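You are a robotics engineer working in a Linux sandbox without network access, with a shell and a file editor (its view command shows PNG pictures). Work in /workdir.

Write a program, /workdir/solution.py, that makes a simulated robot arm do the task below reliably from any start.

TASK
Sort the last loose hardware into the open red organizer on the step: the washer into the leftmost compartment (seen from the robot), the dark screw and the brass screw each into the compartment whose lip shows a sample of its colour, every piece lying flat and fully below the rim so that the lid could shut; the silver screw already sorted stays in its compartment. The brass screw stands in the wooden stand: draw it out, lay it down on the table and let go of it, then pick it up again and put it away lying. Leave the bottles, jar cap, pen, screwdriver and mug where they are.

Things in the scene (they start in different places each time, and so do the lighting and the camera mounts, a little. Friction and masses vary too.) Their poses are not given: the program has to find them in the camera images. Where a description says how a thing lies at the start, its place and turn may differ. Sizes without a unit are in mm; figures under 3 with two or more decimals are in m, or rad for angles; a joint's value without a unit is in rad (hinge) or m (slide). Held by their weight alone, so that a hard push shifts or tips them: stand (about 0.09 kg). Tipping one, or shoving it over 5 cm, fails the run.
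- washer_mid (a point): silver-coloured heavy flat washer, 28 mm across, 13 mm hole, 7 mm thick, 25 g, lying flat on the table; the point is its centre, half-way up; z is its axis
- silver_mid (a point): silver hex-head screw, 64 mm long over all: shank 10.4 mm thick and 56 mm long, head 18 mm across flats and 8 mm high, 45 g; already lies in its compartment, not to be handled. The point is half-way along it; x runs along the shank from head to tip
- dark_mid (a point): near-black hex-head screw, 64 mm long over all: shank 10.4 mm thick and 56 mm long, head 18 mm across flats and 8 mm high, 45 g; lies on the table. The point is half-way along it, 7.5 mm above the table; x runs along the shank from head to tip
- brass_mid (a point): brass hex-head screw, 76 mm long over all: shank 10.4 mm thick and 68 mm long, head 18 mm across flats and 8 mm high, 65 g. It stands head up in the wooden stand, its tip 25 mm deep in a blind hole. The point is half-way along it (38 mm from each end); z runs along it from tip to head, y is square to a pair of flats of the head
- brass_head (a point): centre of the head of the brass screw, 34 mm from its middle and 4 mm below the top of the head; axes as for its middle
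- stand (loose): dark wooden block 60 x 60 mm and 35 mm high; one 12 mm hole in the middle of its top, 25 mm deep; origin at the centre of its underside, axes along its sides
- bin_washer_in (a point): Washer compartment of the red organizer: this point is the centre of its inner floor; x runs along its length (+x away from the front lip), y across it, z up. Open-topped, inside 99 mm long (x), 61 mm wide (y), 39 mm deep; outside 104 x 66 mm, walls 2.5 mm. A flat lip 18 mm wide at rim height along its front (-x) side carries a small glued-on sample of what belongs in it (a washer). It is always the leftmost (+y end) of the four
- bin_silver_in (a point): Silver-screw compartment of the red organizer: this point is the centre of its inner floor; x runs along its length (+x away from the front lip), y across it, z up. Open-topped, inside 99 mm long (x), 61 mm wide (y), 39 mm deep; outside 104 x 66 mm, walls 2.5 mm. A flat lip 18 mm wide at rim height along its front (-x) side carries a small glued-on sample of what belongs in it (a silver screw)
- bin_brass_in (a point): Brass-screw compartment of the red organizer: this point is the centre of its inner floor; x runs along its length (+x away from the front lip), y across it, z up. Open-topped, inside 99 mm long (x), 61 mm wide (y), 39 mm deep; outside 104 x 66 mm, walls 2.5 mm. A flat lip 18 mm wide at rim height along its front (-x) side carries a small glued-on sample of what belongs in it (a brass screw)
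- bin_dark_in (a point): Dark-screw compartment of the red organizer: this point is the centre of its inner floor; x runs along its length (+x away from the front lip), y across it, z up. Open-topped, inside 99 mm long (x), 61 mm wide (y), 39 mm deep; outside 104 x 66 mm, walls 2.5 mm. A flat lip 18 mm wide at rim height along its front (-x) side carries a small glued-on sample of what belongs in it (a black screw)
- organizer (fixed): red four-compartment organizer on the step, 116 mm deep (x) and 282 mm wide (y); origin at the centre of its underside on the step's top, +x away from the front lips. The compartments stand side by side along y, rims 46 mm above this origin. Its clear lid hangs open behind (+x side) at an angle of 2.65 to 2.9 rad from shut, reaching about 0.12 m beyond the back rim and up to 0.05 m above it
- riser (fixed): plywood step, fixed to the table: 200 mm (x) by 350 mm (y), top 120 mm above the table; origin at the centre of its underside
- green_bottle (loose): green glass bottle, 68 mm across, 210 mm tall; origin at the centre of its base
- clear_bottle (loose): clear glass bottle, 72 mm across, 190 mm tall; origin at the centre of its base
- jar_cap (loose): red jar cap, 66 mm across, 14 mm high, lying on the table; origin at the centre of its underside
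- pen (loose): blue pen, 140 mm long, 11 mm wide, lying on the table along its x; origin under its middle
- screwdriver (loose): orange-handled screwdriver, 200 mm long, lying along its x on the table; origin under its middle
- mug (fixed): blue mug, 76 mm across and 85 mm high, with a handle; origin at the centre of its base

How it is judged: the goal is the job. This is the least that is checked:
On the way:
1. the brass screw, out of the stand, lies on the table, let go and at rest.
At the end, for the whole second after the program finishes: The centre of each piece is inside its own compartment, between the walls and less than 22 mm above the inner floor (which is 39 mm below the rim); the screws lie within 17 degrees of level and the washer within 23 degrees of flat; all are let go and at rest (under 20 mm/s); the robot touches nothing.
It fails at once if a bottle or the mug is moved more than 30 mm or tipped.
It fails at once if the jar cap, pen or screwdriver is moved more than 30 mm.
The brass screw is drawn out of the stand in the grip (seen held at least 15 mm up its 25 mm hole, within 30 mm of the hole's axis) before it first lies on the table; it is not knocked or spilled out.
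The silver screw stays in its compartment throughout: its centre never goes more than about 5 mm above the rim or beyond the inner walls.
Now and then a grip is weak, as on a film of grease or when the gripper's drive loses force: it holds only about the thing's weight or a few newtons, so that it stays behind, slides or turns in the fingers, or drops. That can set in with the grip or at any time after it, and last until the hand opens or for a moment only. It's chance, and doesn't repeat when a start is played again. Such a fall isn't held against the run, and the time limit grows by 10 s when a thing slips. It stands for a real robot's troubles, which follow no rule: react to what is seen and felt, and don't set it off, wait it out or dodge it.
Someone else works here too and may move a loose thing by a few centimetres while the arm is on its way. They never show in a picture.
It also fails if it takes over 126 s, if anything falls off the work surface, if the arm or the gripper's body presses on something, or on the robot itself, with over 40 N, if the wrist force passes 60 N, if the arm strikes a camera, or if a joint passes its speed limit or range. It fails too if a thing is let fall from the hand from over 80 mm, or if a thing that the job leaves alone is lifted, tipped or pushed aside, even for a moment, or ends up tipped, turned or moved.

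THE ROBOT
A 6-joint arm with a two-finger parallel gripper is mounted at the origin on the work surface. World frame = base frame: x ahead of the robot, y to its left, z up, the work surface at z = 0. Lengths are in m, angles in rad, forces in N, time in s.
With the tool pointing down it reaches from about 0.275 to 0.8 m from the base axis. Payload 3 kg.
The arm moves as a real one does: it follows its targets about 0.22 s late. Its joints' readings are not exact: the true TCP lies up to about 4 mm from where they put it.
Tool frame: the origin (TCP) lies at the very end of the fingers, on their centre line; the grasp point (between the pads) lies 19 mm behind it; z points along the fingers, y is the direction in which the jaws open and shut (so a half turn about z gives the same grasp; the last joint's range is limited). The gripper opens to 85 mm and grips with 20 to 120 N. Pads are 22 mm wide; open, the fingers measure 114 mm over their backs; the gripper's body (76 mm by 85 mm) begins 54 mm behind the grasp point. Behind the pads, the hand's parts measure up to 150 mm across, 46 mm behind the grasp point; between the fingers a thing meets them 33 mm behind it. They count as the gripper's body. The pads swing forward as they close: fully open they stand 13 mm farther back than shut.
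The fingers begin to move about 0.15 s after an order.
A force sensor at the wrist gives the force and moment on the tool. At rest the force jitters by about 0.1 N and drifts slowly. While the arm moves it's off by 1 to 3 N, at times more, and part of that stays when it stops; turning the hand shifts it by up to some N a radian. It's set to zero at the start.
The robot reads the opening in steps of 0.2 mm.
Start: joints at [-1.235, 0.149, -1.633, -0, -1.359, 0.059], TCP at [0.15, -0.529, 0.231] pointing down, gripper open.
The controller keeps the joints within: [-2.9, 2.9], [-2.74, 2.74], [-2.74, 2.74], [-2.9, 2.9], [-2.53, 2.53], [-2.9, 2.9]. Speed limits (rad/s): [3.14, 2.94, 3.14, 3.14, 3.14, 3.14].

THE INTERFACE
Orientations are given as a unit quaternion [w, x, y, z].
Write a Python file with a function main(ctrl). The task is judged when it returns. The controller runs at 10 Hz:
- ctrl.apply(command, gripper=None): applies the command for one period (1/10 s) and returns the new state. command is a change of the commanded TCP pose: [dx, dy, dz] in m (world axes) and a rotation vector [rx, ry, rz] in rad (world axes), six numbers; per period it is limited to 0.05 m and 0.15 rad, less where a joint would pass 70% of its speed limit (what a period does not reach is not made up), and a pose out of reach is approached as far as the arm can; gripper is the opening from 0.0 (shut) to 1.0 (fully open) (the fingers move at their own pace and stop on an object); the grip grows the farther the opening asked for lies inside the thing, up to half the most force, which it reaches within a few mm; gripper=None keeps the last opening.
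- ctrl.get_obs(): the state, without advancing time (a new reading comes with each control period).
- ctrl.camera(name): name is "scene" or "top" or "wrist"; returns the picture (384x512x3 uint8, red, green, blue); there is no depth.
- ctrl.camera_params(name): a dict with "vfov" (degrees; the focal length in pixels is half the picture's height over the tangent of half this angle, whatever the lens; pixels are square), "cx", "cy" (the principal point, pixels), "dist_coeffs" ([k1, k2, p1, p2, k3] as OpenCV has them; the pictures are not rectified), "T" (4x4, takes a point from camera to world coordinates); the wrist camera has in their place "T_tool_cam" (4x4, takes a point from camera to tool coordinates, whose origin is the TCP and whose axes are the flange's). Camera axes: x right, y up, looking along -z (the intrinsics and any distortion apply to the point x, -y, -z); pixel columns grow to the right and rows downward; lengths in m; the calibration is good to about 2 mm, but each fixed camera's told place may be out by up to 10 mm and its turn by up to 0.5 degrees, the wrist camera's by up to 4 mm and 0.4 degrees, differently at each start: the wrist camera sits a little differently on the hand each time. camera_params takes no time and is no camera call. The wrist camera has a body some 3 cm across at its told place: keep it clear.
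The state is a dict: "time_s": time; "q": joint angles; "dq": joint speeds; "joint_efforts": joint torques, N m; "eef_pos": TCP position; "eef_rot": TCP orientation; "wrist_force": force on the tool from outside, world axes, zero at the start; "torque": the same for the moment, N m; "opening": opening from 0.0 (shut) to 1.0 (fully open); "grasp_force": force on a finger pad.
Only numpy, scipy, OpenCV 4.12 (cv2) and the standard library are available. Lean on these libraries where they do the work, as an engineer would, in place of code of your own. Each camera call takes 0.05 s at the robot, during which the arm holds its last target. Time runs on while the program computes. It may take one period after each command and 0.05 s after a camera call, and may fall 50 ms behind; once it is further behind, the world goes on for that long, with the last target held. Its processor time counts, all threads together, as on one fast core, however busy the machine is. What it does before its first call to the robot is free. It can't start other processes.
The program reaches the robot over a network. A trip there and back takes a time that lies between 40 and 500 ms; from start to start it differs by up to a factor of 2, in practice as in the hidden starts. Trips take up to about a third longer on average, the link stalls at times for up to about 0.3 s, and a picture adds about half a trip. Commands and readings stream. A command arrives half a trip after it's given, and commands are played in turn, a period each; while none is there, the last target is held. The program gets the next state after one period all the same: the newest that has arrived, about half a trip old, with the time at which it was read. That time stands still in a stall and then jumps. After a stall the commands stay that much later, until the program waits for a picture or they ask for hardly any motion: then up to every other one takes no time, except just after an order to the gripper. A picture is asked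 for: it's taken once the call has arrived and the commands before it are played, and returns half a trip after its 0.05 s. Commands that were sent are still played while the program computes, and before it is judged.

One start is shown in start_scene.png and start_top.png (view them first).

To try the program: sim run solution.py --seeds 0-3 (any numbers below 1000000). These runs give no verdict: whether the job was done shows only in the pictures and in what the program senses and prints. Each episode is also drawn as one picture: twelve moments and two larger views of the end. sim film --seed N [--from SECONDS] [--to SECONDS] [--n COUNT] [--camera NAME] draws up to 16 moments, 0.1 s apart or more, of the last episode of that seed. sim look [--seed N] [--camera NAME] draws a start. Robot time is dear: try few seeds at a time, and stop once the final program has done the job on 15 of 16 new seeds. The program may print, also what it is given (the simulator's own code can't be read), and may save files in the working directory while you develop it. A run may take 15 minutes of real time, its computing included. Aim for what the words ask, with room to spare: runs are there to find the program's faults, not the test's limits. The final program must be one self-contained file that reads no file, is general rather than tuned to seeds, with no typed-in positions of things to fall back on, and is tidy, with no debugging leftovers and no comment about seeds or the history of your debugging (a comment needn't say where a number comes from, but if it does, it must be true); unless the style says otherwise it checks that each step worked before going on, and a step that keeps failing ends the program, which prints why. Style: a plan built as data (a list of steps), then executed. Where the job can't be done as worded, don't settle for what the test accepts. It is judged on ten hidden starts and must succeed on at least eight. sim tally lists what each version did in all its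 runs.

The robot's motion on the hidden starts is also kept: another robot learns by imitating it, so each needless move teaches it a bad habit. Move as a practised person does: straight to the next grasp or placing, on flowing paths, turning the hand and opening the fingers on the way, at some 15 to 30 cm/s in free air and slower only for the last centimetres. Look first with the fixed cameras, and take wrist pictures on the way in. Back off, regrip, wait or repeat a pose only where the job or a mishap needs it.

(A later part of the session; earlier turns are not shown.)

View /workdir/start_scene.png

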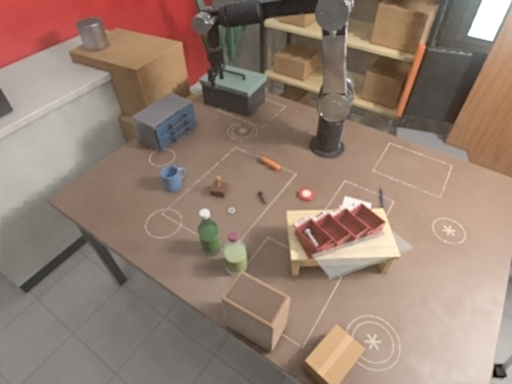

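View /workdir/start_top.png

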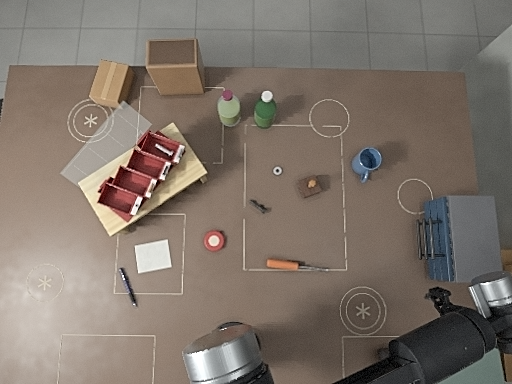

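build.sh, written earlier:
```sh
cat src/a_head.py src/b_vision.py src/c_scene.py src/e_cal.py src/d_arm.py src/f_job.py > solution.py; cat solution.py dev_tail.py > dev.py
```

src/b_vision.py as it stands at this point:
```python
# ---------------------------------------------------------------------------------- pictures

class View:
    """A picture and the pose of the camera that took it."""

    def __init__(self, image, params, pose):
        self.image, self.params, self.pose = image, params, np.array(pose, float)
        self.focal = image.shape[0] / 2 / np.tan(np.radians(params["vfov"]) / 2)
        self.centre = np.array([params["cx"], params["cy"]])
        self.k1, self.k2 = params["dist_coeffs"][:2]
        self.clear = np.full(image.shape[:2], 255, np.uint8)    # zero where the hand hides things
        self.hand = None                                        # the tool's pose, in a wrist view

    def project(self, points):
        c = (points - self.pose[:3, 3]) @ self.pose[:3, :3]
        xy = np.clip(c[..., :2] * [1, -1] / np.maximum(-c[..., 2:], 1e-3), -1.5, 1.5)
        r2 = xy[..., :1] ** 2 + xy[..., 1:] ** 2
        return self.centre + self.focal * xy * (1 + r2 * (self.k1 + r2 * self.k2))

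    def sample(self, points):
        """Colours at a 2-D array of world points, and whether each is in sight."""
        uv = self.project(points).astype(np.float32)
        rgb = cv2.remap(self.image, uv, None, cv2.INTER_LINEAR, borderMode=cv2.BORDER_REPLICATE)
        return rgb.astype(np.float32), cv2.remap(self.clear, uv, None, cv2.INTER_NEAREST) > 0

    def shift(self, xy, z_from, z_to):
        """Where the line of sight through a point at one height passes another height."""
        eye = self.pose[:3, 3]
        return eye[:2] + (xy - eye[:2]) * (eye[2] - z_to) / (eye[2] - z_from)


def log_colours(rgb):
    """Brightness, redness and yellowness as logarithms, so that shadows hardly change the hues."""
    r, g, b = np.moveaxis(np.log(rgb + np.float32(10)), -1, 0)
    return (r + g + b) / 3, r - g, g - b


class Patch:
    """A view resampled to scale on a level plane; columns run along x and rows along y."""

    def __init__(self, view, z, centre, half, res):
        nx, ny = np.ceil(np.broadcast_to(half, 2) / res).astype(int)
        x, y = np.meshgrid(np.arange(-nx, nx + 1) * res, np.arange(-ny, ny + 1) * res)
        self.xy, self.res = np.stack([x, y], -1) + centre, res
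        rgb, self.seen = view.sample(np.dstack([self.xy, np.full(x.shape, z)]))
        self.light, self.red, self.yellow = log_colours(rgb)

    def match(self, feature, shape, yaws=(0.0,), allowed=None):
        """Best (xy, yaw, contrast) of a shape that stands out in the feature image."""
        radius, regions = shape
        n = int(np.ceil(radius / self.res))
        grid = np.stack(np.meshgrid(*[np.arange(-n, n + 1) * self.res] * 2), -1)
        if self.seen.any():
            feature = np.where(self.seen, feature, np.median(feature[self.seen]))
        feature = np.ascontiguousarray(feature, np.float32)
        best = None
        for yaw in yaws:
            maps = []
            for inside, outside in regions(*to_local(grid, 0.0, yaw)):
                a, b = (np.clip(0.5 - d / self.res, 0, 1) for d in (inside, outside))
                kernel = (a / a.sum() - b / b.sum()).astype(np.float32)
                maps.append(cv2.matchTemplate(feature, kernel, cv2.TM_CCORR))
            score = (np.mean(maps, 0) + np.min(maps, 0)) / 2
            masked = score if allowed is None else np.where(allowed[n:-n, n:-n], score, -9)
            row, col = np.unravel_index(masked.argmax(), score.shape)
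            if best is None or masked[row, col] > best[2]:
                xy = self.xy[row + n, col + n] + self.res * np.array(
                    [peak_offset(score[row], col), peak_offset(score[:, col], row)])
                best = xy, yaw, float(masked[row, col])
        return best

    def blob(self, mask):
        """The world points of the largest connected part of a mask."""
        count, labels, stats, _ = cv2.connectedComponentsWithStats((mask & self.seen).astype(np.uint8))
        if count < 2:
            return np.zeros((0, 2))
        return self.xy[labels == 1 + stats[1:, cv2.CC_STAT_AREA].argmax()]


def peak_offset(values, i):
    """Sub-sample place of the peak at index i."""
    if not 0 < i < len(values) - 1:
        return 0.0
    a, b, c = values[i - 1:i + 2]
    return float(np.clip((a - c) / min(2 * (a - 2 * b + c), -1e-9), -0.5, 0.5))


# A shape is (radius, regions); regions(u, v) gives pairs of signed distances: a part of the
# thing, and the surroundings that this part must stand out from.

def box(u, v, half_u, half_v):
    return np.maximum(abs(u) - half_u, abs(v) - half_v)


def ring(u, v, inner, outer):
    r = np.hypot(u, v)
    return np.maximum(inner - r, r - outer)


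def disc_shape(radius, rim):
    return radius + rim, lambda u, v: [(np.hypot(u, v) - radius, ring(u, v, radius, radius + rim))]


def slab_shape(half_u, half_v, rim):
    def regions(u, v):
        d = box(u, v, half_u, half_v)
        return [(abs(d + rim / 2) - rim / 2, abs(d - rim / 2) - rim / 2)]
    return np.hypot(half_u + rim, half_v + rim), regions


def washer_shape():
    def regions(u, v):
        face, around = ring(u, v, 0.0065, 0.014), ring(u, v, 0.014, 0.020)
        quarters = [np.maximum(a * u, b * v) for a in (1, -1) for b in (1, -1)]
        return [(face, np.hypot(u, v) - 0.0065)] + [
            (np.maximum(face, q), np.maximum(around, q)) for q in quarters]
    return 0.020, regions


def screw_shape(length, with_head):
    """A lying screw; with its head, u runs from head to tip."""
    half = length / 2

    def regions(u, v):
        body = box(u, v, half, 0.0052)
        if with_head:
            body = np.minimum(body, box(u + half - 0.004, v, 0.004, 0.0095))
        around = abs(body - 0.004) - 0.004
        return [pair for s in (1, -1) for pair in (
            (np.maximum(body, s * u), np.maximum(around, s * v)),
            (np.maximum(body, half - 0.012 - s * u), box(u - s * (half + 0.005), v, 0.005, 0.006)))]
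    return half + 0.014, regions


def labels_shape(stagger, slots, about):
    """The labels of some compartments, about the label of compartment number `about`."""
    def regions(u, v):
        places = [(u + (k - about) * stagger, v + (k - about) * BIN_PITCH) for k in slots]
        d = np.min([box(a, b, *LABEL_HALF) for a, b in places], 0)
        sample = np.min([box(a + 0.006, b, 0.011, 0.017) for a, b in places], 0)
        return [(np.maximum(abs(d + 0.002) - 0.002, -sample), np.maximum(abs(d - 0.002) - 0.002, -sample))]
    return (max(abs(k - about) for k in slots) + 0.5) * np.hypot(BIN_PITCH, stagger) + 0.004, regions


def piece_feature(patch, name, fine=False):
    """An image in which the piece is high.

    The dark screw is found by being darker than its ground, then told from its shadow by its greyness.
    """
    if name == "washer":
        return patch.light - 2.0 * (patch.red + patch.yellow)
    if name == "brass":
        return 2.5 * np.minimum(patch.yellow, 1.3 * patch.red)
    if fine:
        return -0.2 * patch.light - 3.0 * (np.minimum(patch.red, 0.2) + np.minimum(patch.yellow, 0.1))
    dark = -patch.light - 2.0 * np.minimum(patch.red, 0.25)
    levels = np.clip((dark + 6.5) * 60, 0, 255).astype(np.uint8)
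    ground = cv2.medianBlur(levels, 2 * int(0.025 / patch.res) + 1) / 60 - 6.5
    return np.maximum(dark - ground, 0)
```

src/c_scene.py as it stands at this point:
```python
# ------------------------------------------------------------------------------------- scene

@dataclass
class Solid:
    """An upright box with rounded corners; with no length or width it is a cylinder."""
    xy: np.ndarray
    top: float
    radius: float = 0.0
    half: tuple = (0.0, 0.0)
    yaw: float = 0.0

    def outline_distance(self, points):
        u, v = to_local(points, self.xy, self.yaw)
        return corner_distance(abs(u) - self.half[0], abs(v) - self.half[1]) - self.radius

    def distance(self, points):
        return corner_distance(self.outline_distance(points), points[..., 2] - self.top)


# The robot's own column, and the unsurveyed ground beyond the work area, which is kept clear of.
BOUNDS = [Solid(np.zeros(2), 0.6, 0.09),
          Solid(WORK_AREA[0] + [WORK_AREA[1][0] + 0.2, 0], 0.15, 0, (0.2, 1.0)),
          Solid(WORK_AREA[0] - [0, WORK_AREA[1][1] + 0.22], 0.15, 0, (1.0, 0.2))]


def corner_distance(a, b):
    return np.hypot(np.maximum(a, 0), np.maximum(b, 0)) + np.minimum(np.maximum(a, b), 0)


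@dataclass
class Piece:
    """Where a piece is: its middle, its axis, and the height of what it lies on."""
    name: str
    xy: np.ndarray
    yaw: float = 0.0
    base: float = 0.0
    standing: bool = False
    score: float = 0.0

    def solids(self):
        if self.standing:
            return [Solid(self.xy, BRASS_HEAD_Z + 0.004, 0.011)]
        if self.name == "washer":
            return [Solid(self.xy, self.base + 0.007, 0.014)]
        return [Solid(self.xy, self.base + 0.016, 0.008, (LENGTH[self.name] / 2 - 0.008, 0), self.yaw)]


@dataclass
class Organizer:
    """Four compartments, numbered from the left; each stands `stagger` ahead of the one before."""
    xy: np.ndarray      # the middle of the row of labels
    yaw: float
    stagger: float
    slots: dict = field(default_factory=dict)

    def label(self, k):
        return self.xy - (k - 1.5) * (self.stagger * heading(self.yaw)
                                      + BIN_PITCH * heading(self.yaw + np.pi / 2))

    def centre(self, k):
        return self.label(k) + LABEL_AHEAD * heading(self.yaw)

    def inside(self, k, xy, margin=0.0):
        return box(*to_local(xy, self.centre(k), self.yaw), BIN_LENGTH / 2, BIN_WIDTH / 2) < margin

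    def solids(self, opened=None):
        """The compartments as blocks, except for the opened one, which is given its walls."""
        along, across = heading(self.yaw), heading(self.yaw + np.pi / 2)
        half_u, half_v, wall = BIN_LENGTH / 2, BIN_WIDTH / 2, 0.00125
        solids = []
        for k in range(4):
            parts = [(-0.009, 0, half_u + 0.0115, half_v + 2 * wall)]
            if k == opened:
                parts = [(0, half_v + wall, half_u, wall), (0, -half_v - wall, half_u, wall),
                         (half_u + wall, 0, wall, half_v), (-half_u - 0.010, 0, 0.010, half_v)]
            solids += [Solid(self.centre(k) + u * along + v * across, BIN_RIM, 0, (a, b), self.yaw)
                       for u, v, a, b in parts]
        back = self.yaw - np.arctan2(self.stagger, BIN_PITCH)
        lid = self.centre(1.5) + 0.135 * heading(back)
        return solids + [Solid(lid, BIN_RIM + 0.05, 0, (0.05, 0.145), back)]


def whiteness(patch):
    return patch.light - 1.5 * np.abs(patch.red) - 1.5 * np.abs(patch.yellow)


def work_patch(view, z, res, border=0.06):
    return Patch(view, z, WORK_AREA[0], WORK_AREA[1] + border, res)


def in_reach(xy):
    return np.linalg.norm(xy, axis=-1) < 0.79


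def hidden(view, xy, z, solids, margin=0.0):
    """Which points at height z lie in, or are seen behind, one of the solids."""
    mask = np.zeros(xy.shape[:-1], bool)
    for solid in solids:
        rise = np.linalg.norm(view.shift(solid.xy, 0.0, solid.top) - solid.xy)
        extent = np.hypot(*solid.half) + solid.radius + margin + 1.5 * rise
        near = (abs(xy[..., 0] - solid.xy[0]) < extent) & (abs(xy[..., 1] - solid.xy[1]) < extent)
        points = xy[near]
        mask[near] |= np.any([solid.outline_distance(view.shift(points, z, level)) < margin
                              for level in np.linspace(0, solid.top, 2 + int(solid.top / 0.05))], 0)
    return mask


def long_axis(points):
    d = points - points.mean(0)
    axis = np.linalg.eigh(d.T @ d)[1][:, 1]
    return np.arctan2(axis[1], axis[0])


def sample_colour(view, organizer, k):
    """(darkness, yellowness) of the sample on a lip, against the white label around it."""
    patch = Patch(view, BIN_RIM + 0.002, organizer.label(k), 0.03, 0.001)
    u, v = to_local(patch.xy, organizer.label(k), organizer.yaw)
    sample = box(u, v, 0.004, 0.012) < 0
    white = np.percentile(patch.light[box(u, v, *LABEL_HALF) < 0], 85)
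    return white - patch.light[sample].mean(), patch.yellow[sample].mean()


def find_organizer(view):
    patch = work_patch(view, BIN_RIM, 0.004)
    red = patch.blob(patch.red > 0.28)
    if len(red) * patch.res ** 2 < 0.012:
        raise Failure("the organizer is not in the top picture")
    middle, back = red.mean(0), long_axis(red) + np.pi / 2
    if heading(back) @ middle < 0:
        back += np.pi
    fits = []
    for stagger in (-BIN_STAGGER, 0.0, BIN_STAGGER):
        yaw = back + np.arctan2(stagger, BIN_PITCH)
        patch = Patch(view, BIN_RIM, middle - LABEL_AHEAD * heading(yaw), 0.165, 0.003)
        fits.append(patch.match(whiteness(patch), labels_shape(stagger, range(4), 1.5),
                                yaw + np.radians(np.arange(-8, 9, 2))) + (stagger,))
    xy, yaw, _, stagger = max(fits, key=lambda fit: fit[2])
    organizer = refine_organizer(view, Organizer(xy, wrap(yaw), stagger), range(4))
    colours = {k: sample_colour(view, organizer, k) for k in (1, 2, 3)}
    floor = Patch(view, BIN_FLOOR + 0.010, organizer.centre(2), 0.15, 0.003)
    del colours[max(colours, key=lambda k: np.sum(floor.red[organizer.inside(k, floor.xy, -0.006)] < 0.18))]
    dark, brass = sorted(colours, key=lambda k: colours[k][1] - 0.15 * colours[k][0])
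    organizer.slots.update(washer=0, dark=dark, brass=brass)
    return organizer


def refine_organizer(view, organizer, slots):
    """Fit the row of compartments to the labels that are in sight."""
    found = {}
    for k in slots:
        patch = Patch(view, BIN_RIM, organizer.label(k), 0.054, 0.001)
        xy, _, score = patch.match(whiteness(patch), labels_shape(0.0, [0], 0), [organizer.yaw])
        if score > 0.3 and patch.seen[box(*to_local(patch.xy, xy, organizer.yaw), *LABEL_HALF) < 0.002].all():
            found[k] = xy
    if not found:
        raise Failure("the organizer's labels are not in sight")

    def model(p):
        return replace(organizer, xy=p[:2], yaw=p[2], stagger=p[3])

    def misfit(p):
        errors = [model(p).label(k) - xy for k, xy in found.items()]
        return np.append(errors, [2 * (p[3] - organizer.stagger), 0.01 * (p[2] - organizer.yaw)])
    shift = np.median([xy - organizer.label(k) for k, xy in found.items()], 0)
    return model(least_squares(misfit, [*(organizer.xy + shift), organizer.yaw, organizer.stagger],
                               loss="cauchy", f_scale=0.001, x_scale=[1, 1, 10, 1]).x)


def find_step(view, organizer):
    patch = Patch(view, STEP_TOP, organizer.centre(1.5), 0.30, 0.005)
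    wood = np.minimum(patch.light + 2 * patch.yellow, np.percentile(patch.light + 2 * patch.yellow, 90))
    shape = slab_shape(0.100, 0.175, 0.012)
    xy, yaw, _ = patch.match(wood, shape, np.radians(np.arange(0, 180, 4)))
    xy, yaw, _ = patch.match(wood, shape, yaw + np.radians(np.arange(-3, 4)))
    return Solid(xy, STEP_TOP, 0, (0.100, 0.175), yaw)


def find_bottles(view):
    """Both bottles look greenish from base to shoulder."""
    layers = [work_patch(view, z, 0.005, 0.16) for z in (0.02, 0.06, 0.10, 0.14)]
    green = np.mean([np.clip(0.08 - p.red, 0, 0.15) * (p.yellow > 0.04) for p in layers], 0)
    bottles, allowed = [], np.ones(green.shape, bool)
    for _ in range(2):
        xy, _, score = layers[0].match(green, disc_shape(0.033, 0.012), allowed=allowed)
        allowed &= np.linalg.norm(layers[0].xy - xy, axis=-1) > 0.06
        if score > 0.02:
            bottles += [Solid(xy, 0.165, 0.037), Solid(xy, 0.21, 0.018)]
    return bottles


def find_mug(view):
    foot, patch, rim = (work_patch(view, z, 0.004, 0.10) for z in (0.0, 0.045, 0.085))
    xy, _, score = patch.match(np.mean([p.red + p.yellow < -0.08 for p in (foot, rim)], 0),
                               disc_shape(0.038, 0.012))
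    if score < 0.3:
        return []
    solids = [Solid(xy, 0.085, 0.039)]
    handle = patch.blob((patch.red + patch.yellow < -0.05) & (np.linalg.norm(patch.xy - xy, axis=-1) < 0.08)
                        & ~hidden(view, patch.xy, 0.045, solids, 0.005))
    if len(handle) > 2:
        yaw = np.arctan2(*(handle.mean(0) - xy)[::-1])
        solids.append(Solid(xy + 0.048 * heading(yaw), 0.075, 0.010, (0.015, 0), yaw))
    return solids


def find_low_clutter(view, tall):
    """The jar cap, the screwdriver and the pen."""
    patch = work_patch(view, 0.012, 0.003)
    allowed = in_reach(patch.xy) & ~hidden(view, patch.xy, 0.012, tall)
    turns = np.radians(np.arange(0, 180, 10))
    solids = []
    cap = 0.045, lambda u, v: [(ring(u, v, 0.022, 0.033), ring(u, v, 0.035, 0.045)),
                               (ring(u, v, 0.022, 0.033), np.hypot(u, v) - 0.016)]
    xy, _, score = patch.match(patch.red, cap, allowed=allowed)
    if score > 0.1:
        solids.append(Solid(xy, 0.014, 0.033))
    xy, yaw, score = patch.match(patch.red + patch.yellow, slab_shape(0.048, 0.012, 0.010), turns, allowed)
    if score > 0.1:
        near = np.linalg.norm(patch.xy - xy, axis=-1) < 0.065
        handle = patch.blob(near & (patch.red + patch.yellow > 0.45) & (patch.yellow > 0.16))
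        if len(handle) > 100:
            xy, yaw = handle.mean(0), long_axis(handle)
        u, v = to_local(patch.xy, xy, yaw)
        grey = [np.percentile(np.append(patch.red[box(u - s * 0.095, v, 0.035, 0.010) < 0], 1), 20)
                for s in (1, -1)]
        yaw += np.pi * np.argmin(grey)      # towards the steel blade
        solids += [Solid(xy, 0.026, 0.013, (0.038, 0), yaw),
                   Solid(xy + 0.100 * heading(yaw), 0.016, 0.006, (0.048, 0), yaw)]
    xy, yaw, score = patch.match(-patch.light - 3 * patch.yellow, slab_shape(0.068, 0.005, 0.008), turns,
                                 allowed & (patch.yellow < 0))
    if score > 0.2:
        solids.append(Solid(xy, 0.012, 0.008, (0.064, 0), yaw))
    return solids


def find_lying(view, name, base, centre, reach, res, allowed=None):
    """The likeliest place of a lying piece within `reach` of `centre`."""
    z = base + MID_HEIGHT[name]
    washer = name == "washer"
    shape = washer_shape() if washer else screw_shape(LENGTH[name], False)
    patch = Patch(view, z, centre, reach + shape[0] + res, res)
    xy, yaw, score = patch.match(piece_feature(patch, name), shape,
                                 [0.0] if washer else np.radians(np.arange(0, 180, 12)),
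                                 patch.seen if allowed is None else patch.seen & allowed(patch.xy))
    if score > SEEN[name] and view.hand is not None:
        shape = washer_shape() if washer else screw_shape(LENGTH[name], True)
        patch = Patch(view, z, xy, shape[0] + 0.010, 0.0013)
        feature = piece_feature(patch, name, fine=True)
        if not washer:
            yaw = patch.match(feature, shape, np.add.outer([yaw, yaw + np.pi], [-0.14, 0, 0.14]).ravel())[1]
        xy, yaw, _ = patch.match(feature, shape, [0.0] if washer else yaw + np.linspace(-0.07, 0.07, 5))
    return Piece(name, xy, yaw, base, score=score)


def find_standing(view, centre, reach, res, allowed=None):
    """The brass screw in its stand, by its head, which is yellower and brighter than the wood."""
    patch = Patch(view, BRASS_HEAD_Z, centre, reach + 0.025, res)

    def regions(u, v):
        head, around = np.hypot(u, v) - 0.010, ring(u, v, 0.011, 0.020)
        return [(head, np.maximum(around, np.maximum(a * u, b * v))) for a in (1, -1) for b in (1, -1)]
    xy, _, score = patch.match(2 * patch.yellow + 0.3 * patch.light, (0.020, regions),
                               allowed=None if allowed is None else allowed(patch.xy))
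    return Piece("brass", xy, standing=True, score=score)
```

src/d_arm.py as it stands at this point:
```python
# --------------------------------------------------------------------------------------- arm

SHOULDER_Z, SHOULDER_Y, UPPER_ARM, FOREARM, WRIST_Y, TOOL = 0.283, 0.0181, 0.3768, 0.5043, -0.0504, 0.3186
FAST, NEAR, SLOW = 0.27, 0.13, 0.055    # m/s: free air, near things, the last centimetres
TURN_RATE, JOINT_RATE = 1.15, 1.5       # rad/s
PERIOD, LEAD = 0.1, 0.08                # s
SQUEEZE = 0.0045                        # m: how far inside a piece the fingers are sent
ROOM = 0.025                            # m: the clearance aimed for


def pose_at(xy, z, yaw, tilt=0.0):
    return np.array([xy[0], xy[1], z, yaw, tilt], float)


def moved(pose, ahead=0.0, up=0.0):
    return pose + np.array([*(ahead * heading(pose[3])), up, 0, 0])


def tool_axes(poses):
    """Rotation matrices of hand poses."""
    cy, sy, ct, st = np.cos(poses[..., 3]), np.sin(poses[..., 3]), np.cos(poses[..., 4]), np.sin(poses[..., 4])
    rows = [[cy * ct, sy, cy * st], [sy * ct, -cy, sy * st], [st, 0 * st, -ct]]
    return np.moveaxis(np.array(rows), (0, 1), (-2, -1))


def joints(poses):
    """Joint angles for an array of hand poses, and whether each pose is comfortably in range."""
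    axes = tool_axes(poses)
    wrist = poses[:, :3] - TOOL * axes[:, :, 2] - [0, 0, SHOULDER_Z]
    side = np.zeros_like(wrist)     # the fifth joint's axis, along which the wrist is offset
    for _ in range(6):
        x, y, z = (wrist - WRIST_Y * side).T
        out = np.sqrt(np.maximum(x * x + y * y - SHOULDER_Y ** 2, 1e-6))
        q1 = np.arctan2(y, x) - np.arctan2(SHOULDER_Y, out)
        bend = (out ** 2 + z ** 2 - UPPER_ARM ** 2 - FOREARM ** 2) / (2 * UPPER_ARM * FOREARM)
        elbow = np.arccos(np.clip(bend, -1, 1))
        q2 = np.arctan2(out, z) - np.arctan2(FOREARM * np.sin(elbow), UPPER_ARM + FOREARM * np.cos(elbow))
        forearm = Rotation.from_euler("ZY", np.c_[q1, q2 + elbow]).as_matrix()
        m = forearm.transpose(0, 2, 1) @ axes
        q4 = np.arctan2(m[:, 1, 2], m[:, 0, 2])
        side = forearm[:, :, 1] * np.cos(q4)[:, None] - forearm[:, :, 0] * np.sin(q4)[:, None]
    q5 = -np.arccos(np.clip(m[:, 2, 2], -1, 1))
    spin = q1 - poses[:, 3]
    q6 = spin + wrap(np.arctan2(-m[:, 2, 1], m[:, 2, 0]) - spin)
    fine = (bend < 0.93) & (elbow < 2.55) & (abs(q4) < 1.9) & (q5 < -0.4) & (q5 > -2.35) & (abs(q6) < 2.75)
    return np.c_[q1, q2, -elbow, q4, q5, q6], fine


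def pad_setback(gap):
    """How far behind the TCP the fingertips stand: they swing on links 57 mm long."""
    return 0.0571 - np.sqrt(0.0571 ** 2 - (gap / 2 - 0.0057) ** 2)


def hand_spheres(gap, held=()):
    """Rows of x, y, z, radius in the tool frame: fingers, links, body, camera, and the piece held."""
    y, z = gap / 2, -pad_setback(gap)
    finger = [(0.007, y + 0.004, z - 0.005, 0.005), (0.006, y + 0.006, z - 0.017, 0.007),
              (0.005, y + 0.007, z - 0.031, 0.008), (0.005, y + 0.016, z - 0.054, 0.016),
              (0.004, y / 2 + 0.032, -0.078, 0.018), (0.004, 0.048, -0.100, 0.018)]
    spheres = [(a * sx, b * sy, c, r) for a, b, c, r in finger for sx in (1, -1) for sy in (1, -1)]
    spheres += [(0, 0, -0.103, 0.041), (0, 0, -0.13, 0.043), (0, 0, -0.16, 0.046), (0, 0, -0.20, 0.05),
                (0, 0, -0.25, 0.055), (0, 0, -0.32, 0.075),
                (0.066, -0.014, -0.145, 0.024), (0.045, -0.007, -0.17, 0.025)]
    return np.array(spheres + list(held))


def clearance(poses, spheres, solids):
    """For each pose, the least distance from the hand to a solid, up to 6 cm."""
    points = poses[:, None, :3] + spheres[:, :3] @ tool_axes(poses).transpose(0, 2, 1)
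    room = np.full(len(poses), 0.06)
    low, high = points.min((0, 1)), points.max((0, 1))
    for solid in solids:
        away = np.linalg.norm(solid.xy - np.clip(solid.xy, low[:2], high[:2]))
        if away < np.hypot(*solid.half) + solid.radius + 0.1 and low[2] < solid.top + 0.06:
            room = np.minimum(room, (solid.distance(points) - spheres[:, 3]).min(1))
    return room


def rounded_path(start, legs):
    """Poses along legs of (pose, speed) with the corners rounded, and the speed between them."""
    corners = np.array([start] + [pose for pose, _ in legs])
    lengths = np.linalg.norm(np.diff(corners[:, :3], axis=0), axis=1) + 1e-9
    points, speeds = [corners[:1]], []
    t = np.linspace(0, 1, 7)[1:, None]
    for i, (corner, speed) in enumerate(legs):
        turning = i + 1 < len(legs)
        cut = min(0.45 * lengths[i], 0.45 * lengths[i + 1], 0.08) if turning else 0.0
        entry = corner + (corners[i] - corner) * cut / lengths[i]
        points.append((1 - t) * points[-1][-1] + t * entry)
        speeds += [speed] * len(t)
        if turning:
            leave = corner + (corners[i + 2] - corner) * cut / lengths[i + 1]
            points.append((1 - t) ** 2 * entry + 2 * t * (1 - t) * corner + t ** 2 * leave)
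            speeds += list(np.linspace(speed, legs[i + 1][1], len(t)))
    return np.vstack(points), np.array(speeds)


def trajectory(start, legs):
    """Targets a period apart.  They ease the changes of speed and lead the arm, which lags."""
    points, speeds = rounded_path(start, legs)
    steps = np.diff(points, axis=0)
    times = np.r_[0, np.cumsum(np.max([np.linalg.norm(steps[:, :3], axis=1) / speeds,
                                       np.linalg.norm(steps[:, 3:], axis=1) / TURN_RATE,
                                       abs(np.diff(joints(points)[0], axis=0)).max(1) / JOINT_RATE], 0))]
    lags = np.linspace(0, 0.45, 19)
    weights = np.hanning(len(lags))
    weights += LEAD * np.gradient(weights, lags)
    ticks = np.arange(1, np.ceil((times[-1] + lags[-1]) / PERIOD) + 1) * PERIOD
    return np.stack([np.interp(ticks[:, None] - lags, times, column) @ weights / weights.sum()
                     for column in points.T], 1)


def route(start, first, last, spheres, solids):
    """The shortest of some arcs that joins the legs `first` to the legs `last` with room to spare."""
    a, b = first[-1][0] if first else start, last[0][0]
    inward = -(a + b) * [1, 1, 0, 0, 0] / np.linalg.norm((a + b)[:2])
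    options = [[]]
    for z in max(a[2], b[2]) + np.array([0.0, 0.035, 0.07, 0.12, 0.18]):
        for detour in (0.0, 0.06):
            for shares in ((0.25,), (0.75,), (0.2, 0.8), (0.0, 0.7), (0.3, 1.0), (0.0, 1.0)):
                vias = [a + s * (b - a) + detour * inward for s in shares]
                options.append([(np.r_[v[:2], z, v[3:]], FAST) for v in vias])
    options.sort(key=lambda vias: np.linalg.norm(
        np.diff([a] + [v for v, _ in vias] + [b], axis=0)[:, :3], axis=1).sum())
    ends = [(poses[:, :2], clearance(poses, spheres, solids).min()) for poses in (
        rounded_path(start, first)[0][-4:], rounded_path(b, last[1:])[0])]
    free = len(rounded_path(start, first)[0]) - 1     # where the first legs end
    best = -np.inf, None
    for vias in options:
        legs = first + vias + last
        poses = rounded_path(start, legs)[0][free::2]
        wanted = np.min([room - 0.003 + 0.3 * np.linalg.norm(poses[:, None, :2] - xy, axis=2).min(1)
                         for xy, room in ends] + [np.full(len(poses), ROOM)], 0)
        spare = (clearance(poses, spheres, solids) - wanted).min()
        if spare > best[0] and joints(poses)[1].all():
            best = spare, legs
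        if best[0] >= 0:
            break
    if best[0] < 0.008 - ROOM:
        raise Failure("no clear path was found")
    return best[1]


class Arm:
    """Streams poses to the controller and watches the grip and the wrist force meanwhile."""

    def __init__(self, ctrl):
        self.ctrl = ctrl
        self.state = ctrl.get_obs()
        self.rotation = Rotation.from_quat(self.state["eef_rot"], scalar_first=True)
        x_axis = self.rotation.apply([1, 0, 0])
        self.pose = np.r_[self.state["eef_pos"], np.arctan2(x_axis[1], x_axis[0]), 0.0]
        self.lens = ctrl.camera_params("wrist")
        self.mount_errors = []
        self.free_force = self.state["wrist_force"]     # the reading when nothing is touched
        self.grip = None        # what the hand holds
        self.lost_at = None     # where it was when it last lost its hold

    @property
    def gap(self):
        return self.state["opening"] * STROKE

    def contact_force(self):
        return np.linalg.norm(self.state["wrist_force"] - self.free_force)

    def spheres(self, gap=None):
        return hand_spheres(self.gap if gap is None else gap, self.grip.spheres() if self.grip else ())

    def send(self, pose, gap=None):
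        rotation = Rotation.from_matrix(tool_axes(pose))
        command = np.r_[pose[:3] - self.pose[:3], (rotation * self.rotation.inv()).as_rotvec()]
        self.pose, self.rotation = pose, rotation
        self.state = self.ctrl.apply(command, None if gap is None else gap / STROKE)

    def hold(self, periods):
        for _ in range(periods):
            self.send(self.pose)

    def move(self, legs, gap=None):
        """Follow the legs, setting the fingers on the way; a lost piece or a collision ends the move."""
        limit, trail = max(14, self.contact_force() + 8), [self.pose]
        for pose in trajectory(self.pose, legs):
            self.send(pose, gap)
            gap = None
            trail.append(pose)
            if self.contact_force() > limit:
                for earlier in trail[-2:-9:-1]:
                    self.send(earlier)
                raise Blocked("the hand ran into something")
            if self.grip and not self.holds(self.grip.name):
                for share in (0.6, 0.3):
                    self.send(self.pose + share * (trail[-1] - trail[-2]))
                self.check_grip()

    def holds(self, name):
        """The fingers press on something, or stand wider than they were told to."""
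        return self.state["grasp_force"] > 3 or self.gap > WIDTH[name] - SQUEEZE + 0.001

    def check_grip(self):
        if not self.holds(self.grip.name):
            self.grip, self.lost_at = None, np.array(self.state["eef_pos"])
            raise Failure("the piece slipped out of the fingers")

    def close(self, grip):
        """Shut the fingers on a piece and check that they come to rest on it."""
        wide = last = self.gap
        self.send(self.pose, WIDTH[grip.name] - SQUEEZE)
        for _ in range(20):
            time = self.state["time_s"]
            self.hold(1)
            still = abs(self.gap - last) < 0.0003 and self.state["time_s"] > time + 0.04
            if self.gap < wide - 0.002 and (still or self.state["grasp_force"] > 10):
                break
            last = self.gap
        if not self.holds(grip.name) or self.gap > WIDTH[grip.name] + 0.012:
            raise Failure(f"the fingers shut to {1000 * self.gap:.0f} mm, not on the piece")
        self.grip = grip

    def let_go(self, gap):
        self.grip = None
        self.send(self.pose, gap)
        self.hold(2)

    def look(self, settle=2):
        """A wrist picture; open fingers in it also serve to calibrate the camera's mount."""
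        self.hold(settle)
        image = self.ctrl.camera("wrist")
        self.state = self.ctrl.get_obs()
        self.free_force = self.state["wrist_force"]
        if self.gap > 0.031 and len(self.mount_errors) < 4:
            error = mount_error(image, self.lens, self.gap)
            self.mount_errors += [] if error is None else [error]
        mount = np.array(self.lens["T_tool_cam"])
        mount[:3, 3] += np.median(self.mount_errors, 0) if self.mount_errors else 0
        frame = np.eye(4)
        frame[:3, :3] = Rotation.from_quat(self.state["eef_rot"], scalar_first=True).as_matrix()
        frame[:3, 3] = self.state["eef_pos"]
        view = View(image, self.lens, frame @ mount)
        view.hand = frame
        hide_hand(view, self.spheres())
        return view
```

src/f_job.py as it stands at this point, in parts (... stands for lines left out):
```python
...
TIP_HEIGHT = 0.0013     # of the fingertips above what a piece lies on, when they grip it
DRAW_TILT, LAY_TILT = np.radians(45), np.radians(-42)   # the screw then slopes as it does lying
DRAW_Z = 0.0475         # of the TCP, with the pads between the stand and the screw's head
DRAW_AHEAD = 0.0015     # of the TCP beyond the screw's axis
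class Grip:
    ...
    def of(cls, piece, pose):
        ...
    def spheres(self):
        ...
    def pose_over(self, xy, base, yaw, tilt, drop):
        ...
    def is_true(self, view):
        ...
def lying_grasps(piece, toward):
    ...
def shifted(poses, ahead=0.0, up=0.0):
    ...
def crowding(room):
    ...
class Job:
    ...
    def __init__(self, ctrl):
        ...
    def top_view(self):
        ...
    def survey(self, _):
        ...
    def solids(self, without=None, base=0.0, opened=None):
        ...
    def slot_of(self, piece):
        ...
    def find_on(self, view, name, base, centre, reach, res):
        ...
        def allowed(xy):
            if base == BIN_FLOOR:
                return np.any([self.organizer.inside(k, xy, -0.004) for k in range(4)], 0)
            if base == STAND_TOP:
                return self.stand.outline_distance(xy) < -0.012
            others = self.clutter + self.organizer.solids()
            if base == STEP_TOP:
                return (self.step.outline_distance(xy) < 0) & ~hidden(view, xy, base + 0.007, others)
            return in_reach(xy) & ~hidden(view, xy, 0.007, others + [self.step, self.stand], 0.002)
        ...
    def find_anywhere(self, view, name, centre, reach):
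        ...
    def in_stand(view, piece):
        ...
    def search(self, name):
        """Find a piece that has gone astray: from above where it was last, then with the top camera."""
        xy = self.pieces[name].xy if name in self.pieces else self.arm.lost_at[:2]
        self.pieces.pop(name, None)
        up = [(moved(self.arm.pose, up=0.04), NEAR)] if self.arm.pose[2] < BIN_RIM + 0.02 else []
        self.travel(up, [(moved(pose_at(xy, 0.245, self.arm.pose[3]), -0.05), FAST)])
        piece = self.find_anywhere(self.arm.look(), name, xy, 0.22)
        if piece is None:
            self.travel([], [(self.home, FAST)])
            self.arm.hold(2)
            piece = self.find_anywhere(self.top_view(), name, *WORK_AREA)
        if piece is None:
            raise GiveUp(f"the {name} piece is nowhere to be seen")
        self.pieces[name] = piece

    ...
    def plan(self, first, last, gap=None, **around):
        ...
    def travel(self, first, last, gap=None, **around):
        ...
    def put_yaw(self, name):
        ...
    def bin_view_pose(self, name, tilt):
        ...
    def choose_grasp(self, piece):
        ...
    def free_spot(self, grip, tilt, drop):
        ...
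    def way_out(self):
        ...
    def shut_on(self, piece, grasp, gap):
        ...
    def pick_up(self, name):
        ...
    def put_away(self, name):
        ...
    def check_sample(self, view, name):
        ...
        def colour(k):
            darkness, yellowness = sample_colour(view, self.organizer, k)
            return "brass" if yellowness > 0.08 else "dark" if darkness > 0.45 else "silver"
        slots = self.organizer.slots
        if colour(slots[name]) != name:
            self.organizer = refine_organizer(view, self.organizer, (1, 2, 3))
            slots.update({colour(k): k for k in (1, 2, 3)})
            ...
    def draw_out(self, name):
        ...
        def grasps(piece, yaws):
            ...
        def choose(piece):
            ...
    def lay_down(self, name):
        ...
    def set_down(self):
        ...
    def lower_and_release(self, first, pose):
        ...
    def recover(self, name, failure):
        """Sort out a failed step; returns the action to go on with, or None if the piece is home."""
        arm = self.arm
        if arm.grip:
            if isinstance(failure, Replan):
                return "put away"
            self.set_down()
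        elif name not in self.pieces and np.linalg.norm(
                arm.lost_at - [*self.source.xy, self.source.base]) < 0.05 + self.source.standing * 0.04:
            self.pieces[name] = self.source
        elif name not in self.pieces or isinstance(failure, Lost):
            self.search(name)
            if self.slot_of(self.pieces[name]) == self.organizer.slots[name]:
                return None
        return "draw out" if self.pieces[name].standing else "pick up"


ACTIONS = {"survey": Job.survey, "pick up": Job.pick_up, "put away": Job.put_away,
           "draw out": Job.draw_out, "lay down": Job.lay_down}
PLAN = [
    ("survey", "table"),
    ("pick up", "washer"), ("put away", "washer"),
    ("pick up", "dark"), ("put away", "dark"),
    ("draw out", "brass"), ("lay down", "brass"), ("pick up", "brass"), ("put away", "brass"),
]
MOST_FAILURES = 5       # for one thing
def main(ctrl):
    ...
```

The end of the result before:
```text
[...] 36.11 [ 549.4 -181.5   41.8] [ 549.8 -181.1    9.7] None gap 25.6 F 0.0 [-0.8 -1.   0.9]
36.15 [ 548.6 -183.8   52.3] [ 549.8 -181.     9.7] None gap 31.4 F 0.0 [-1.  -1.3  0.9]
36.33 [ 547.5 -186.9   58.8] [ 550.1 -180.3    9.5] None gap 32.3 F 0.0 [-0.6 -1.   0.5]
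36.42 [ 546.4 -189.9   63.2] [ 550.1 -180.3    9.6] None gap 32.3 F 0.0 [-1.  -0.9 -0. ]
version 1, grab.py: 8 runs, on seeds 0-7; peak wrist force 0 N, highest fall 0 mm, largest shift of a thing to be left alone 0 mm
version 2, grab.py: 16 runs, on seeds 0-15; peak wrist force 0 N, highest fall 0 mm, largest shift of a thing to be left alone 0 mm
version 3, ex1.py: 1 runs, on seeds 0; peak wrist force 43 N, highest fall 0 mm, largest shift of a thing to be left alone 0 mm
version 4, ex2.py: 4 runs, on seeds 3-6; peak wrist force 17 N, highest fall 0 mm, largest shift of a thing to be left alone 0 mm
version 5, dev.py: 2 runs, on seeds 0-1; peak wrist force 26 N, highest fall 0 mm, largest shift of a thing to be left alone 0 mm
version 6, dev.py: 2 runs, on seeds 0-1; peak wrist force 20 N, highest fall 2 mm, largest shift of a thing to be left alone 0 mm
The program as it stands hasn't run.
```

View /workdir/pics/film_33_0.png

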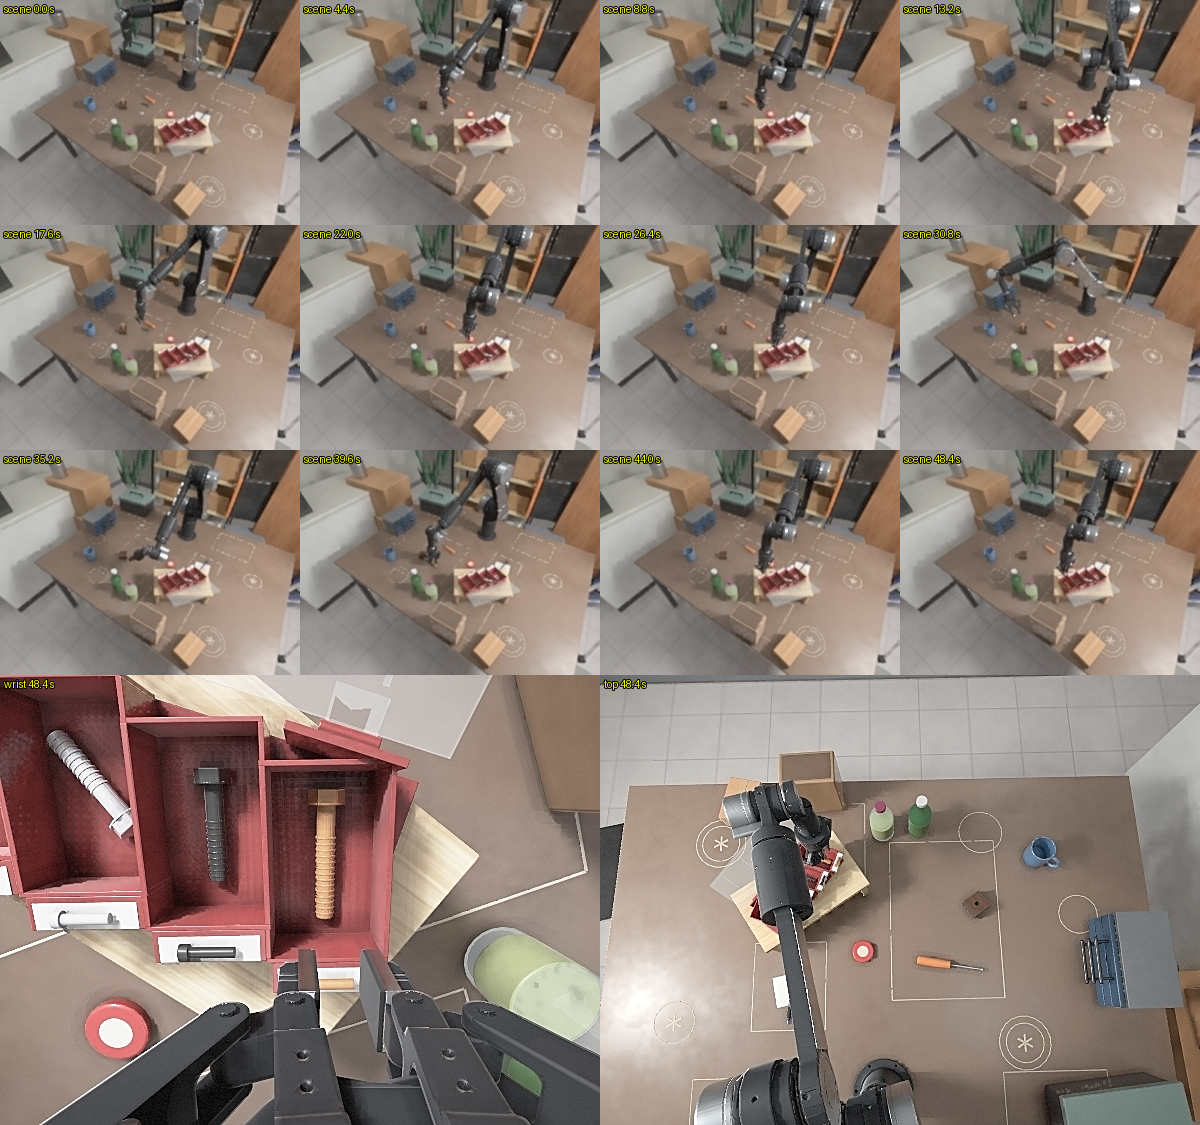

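```bash
cd /workdir; python3 - <<'E'
s=open('src/b_vision.py').read()
a=s.index("def piece_feature");
s=s[:a]+'''def piece_feature(patch, name, on_red, fine=False):
    """An image in which the piece is high.

    The dark screw is found by being darker than its ground, then told from its shadow by its
    greyness.  A compartment's floor is dark too, so there greyness alone counts.
    """
    if name == "washer":
        return patch.light - 2.0 * (patch.red + patch.yellow)
    if name == "brass":
        return 2.5 * np.minimum(patch.yellow, 1.3 * patch.red)
    if on_red:
        return -np.minimum(patch.red, 0.5) - np.maximum(patch.light - 4.8, 0)
    if fine:
        return -0.2 * patch.light - 3.0 * (np.minimum(patch.red, 0.2) + np.minimum(patch.yellow, 0.1))
    dark = -patch.light - 2.0 * np.minimum(patch.red, 0.25)
    levels = np.clip((dark + 6.5) * 60, 0, 255).astype(np.uint8)
    ground = cv2.medianBlur(levels, 2 * int(0.025 / patch.res) + 1) / 60 - 6.5
    return np.maximum(dark - ground, 0)


'''
open('src/b_vision.py','w').write(s)
s=open('src/c_scene.py').read()
s=s.replace("piece_feature(patch, name), shape","piece_feature(patch, name, base == BIN_FLOOR), shape").replace("piece_feature(patch, name, fine=True)","piece_feature(patch, name, base == BIN_FLOOR, fine=True)")
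open('src/c_scene.py','w').write(s)
s=open('src/d_arm.py').read()
s=s.replace("SQUEEZE = 0.0045 ","SQUEEZE = 0.0035 ")
s=s.replace('''        self.lost_at = None     # where it was when it last lost its hold
''','''        self.held_at = None     # where the hand was when it last felt its hold
''')
s=s.replace('''None if gap is None else gap / STROKE)
''','''None if gap is None else gap / STROKE)
        if self.grip and self.holds(self.grip.name):
            self.held_at = self.state["eef_pos"]
''')
s=s.replace('''            self.grip, self.lost_at = None, np.array(self.state["eef_pos"])
''','''            self.grip = None
''')
s=s.replace('''        self.grip = grip
''','''        self.grip, self.held_at = grip, self.state["eef_pos"]
''')
s=s.replace('''                    self.send(self.pose + share * (trail[-1] - trail[-2]))
                self.check_grip()
''','''                    self.send(self.pose + share * (trail[-1] - trail[-2]) * [1, 1, pose[2] > trail[-2][2], 1, 1])
                self.check_grip()
''') if False else s
a=s.index("    def move(");b=s.index("    def holds")
s=s[:a]+'''    def move(self, legs, gap=None):
        """Follow the legs, setting the fingers on the way; a collision or a lost piece ends the move."""
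        limit = max(14, self.contact_force() + 8)
        poses = np.vstack([self.pose, trajectory(self.pose, legs)])
        for i in range(1, len(poses)):
            self.send(poses[i], gap if i == 1 else None)
            if self.contact_force() > limit:
                for earlier in poses[i - 1::-1][:7]:
                    self.send(earlier)
                raise Blocked("the hand ran into something")
            if self.grip and not self.holds(self.grip.name):
                step = poses[min(i + 1, len(poses) - 1)] - poses[i]
                for share in (0.6, 0.3):
                    self.send(self.pose + share * step)
                self.grip = None
                raise Failure("the piece slipped out of the fingers")

'''+s[b:]
open('src/d_arm.py','w').write(s)
s=open('src/f_job.py').read()
s=s.replace("for k in range(4)], 0)\n            if base == STAND","for k in self.organizer.slots.values()], 0)\n            if base == STAND")
a=s.index("        xy = self.pieces[name].xy if name in");b=s.index("        piece = self.find_anywhere(self.arm.look()")
s=s[:a]+'''        xy = self.pieces[name].xy if name in self.pieces else self.arm.held_at[:2]
        self.travel(self.way_out(), [(moved(pose_at(xy, 0.245, self.arm.pose[3]), -0.05), FAST)])
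'''+s[b:]
s=s.replace("arm.lost_at -","arm.held_at -")
s=s.replace('''slots.update({colour(k): k for k in (1, 2, 3)})''','''slots.update({colour(k): k for k in (1, 2, 3) if colour(k) != "silver"})''')
open('src/f_job.py','w').write(s)
E
sh build.sh; sim run dev.py --seeds 2,7,11,12 | grep -v drawn
```

```text
seed 2: ran (46.32 s, 0.37 s of it while the program computed)
  peaks (forces smoothed over 0.04 s; joint_speed as a share of its limit): {'wrist_N': 12.77, 'joint_speed': 0.47}; upsets: ['washer was moved 19 mm at 3.2 s']
  printed:
       . ('brass', array([ 0.542, -0.427]), 0, 0.0, 0.16)
       . ('washer', array([ 0.464, -0.134]), 0, 0.0, 0.58)
       . ('dark', array([ 0.384, -0.321]), 132, 0.0, 0.3)
    0.8 survey table [ 0.15  -0.529  0.231 -1.294  0.   ] gap 85.0 F 0
       . ('washer', array([ 0.476, -0.147]), 0, 0.0, 0.77)
    6.4 pick up washer [ 0.482 -0.143  0.004  0.598  0.349] gap 25.2 F 21
       . ('washer', array([0.45, 0.16]), 0, 0.127, 1.54)
    13.2 put away washer [ 0.446  0.145  0.218 -0.624  0.   ] gap 36.0 F 0
       . ('dark', array([ 0.384, -0.319]), 136, 0.0, 0.29)
    18.4 pick up dark [ 0.388 -0.322  0.001 -0.768  0.   ] gap 7.9 F 50
       . ('dark', array([0.493, 0.103]), 234, 0.127, 0.25)
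    25.4 put away dark [0.476 0.079 0.212 0.948 0.   ] gap 18.5 F 0
       . ('brass', array([ 0.546, -0.427]), 0, 0.0, 0.33)
    31.0 draw out brass [ 0.547 -0.427  0.048  0.075  0.785] gap 8.1 F 45
    34.3 lay down brass [ 0.55  -0.3    0.009  0.075 -0.733] gap 7.9 F 48
       . ('brass', array([ 0.547, -0.296]), 186, 0.0, 0.29)
    38.5 pick up brass [ 0.552 -0.296  0.001  0.104  0.   ] gap 9.2 F 16
       . ('brass', array([0.577, 0.005]), 234, 0.127, 0.43)
    44.9 put away brass [ 0.557 -0.024  0.212  0.95   0.   ] gap 18.5 F 0
    All three pieces lie in their compartments.
    log 00675
seed 7: ran (44.62 s, 0.36 s of it while the program computed)
  peaks (forces smoothed over 0.04 s; joint_speed as a share of its limit): {'wrist_N': 17.1, 'joint_speed': 0.48}
  printed:
       . ('brass', array([ 0.557, -0.344]), 0, 0.0, 0.16)
       . ('washer', array([ 0.515, -0.25 ]), 0, 0.0, 0.57)
       . ('dark', array([ 0.436, -0.076]), 156, 0.0, 0.42)
    0.7 survey table [ 0.15  -0.529  0.231 -1.294  0.   ] gap 85.0 F 0
       . ('washer', array([ 0.517, -0.253]), 0, 0.0, 0.76)
    6.1 pick up washer [ 0.517 -0.253  0.001 -0.781  0.   ] gap 25.6 F 26
       . ('washer', array([0.469, 0.278]), 0, 0.127, 1.49)
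    13.0 put away washer [ 0.464  0.266  0.212 -0.432  0.   ] gap 36.0 F 0
       . ('dark', array([ 0.438, -0.075]), 332, 0.0, 0.41)
    17.4 pick up dark [ 0.434 -0.072  0.001 -0.489  0.   ] gap 8.1 F 48
       . ('dark', array([0.619, 0.151]), 64, 0.127, 0.28)
    24.1 put away dark [0.6   0.109 0.212 1.135 0.   ] gap 18.5 F 0
       . ('brass', array([ 0.562, -0.347]), 0, 0.0, 0.32)
    29.3 draw out brass [ 0.563 -0.347  0.048 -0.087  0.785] gap 7.9 F 47
    32.8 lay down brass [ 0.55  -0.21   0.009 -0.087 -0.733] gap 7.9 F 47
       . ('brass', array([ 0.549, -0.209]), 176, 0.0, 0.28)
    36.8 pick up brass [ 0.554 -0.209  0.001 -0.07   0.   ] gap 7.9 F 49
       . ('brass', array([0.567, 0.19 ]), 246, 0.127, 0.44)
    43.2 put away brass [0.555 0.162 0.212 1.133 0.   ] gap 18.5 F 0
    All three pieces lie in their compartments.
    log 81529
seed 11: ran (46.45 s, 0.4 s of it while the program computed)
  peaks (forces smoothed over 0.04 s; joint_speed as a share of its limit): {'wrist_N': 7.25, 'joint_speed': 0.47}
  printed:
       . ('brass', array([ 0.574, -0.365]), 0, 0.0, 0.18)
       . ('washer', array([ 0.567, -0.102]), 0, 0.0, 0.41)
       . ('dark', array([ 0.453, -0.04 ]), 48, 0.0, 0.3)
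    0.8 survey table [ 0.15  -0.529  0.231 -1.294  0.   ] gap 85.0 F 0
       . ('washer', array([ 0.57 , -0.103]), 0, 0.0, 0.75)
    6.8 pick up washer [ 0.575 -0.099  0.004 -2.371 -0.349] gap 24.9 F 21
       . ('washer', array([0.467, 0.243]), 0, 0.127, 1.68)
    13.8 put away washer [ 0.447  0.238  0.218 -0.626  0.   ] gap 36.0 F 0
       . ('dark', array([ 0.458, -0.042]), 222, 0.0, 0.34)
    18.8 pick up dark [ 0.466 -0.035  0.005  0.733  0.349] gap 7.9 F 46
       . ('dark', array([0.51 , 0.199]), 230, 0.127, 0.28)
    25.3 put away dark [0.49  0.173 0.216 0.939 0.349] gap 18.5 F 0
       . ('brass', array([ 0.583, -0.367]), 0, 0.0, 0.33)
    31.1 draw out brass [ 0.584 -0.366  0.048  0.415  0.785] gap 8.1 F 52
    34.3 lay down brass [ 0.58  -0.24   0.009  0.415 -0.733] gap 8.1 F 52
       . ('brass', array([ 0.58 , -0.243]), 204, 0.0, 0.36)
    38.5 pick up brass [ 0.584 -0.241  0.001  0.419  0.   ] gap 7.9 F 49
       . ('brass', array([0.585, 0.09 ]), 234, 0.127, 0.44)
    45.0 put away brass [0.566 0.063 0.212 0.945 0.   ] gap 18.5 F 0
    All three pieces lie in their compartments.
    log 92596
seed 12: ran (43.66 s, 0.44 s of it while the program computed)
  peaks (forces smoothed over 0.04 s; joint_speed as a share of its limit): {'wrist_N': 7.68, 'joint_speed': 0.4}
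  printed:
       . ('brass', array([ 0.59, -0.36]), 0, 0.0, 0.19)
       . ('washer', array([ 0.437, -0.111]), 0, 0.0, 0.57)
       . ('dark', array([ 0.587, -0.281]), 144, 0.0, 0.39)
    0.6 survey table [ 0.15  -0.529  0.231 -1.294  0.   ] gap 85.0 F 0
       . ('washer', array([ 0.435, -0.108]), 0, 0.0, 0.78)
    6.2 pick up washer [ 0.435 -0.108  0.001 -0.644  0.   ] gap 25.2 F 29
       . ('washer', array([0.522, 0.196]), 0, 0.127, 1.53)
    12.2 put away washer [ 0.515  0.184  0.212 -0.469  0.   ] gap 36.0 F 0
       . ('dark', array([ 0.59 , -0.272]), 144, 0.0, 0.43)
    17.0 pick up dark [ 0.597 -0.277  0.003 -0.628  0.175] gap 7.9 F 48
       . ('dark', array([0.664, 0.06 ]), 242, 0.127, 0.28)
    23.8 put away dark [0.651 0.035 0.214 1.097 0.175] gap 18.5 F 0
       . ('brass', array([ 0.593, -0.354]), 0, 0.0, 0.28)
    28.8 draw out brass [ 0.594 -0.353  0.048  0.748  0.785] gap 8.1 F 49
    32.1 lay down brass [ 0.55  -0.24   0.009  0.748 -0.733] gap 7.9 F 50
       . ('brass', array([ 0.55 , -0.242]), 222, 0.0, 0.33)
    36.0 pick up brass [ 0.553 -0.239  0.001  0.733  0.   ] gap 7.9 F 49
       . ('brass', array([0.615, 0.107]), 242, 0.127, 0.46)
    42.3 put away brass [0.602 0.077 0.212 1.096 0.   ] gap 18.5 F 0
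    All three pieces lie in their compartments.
    log 05296
4 run
```

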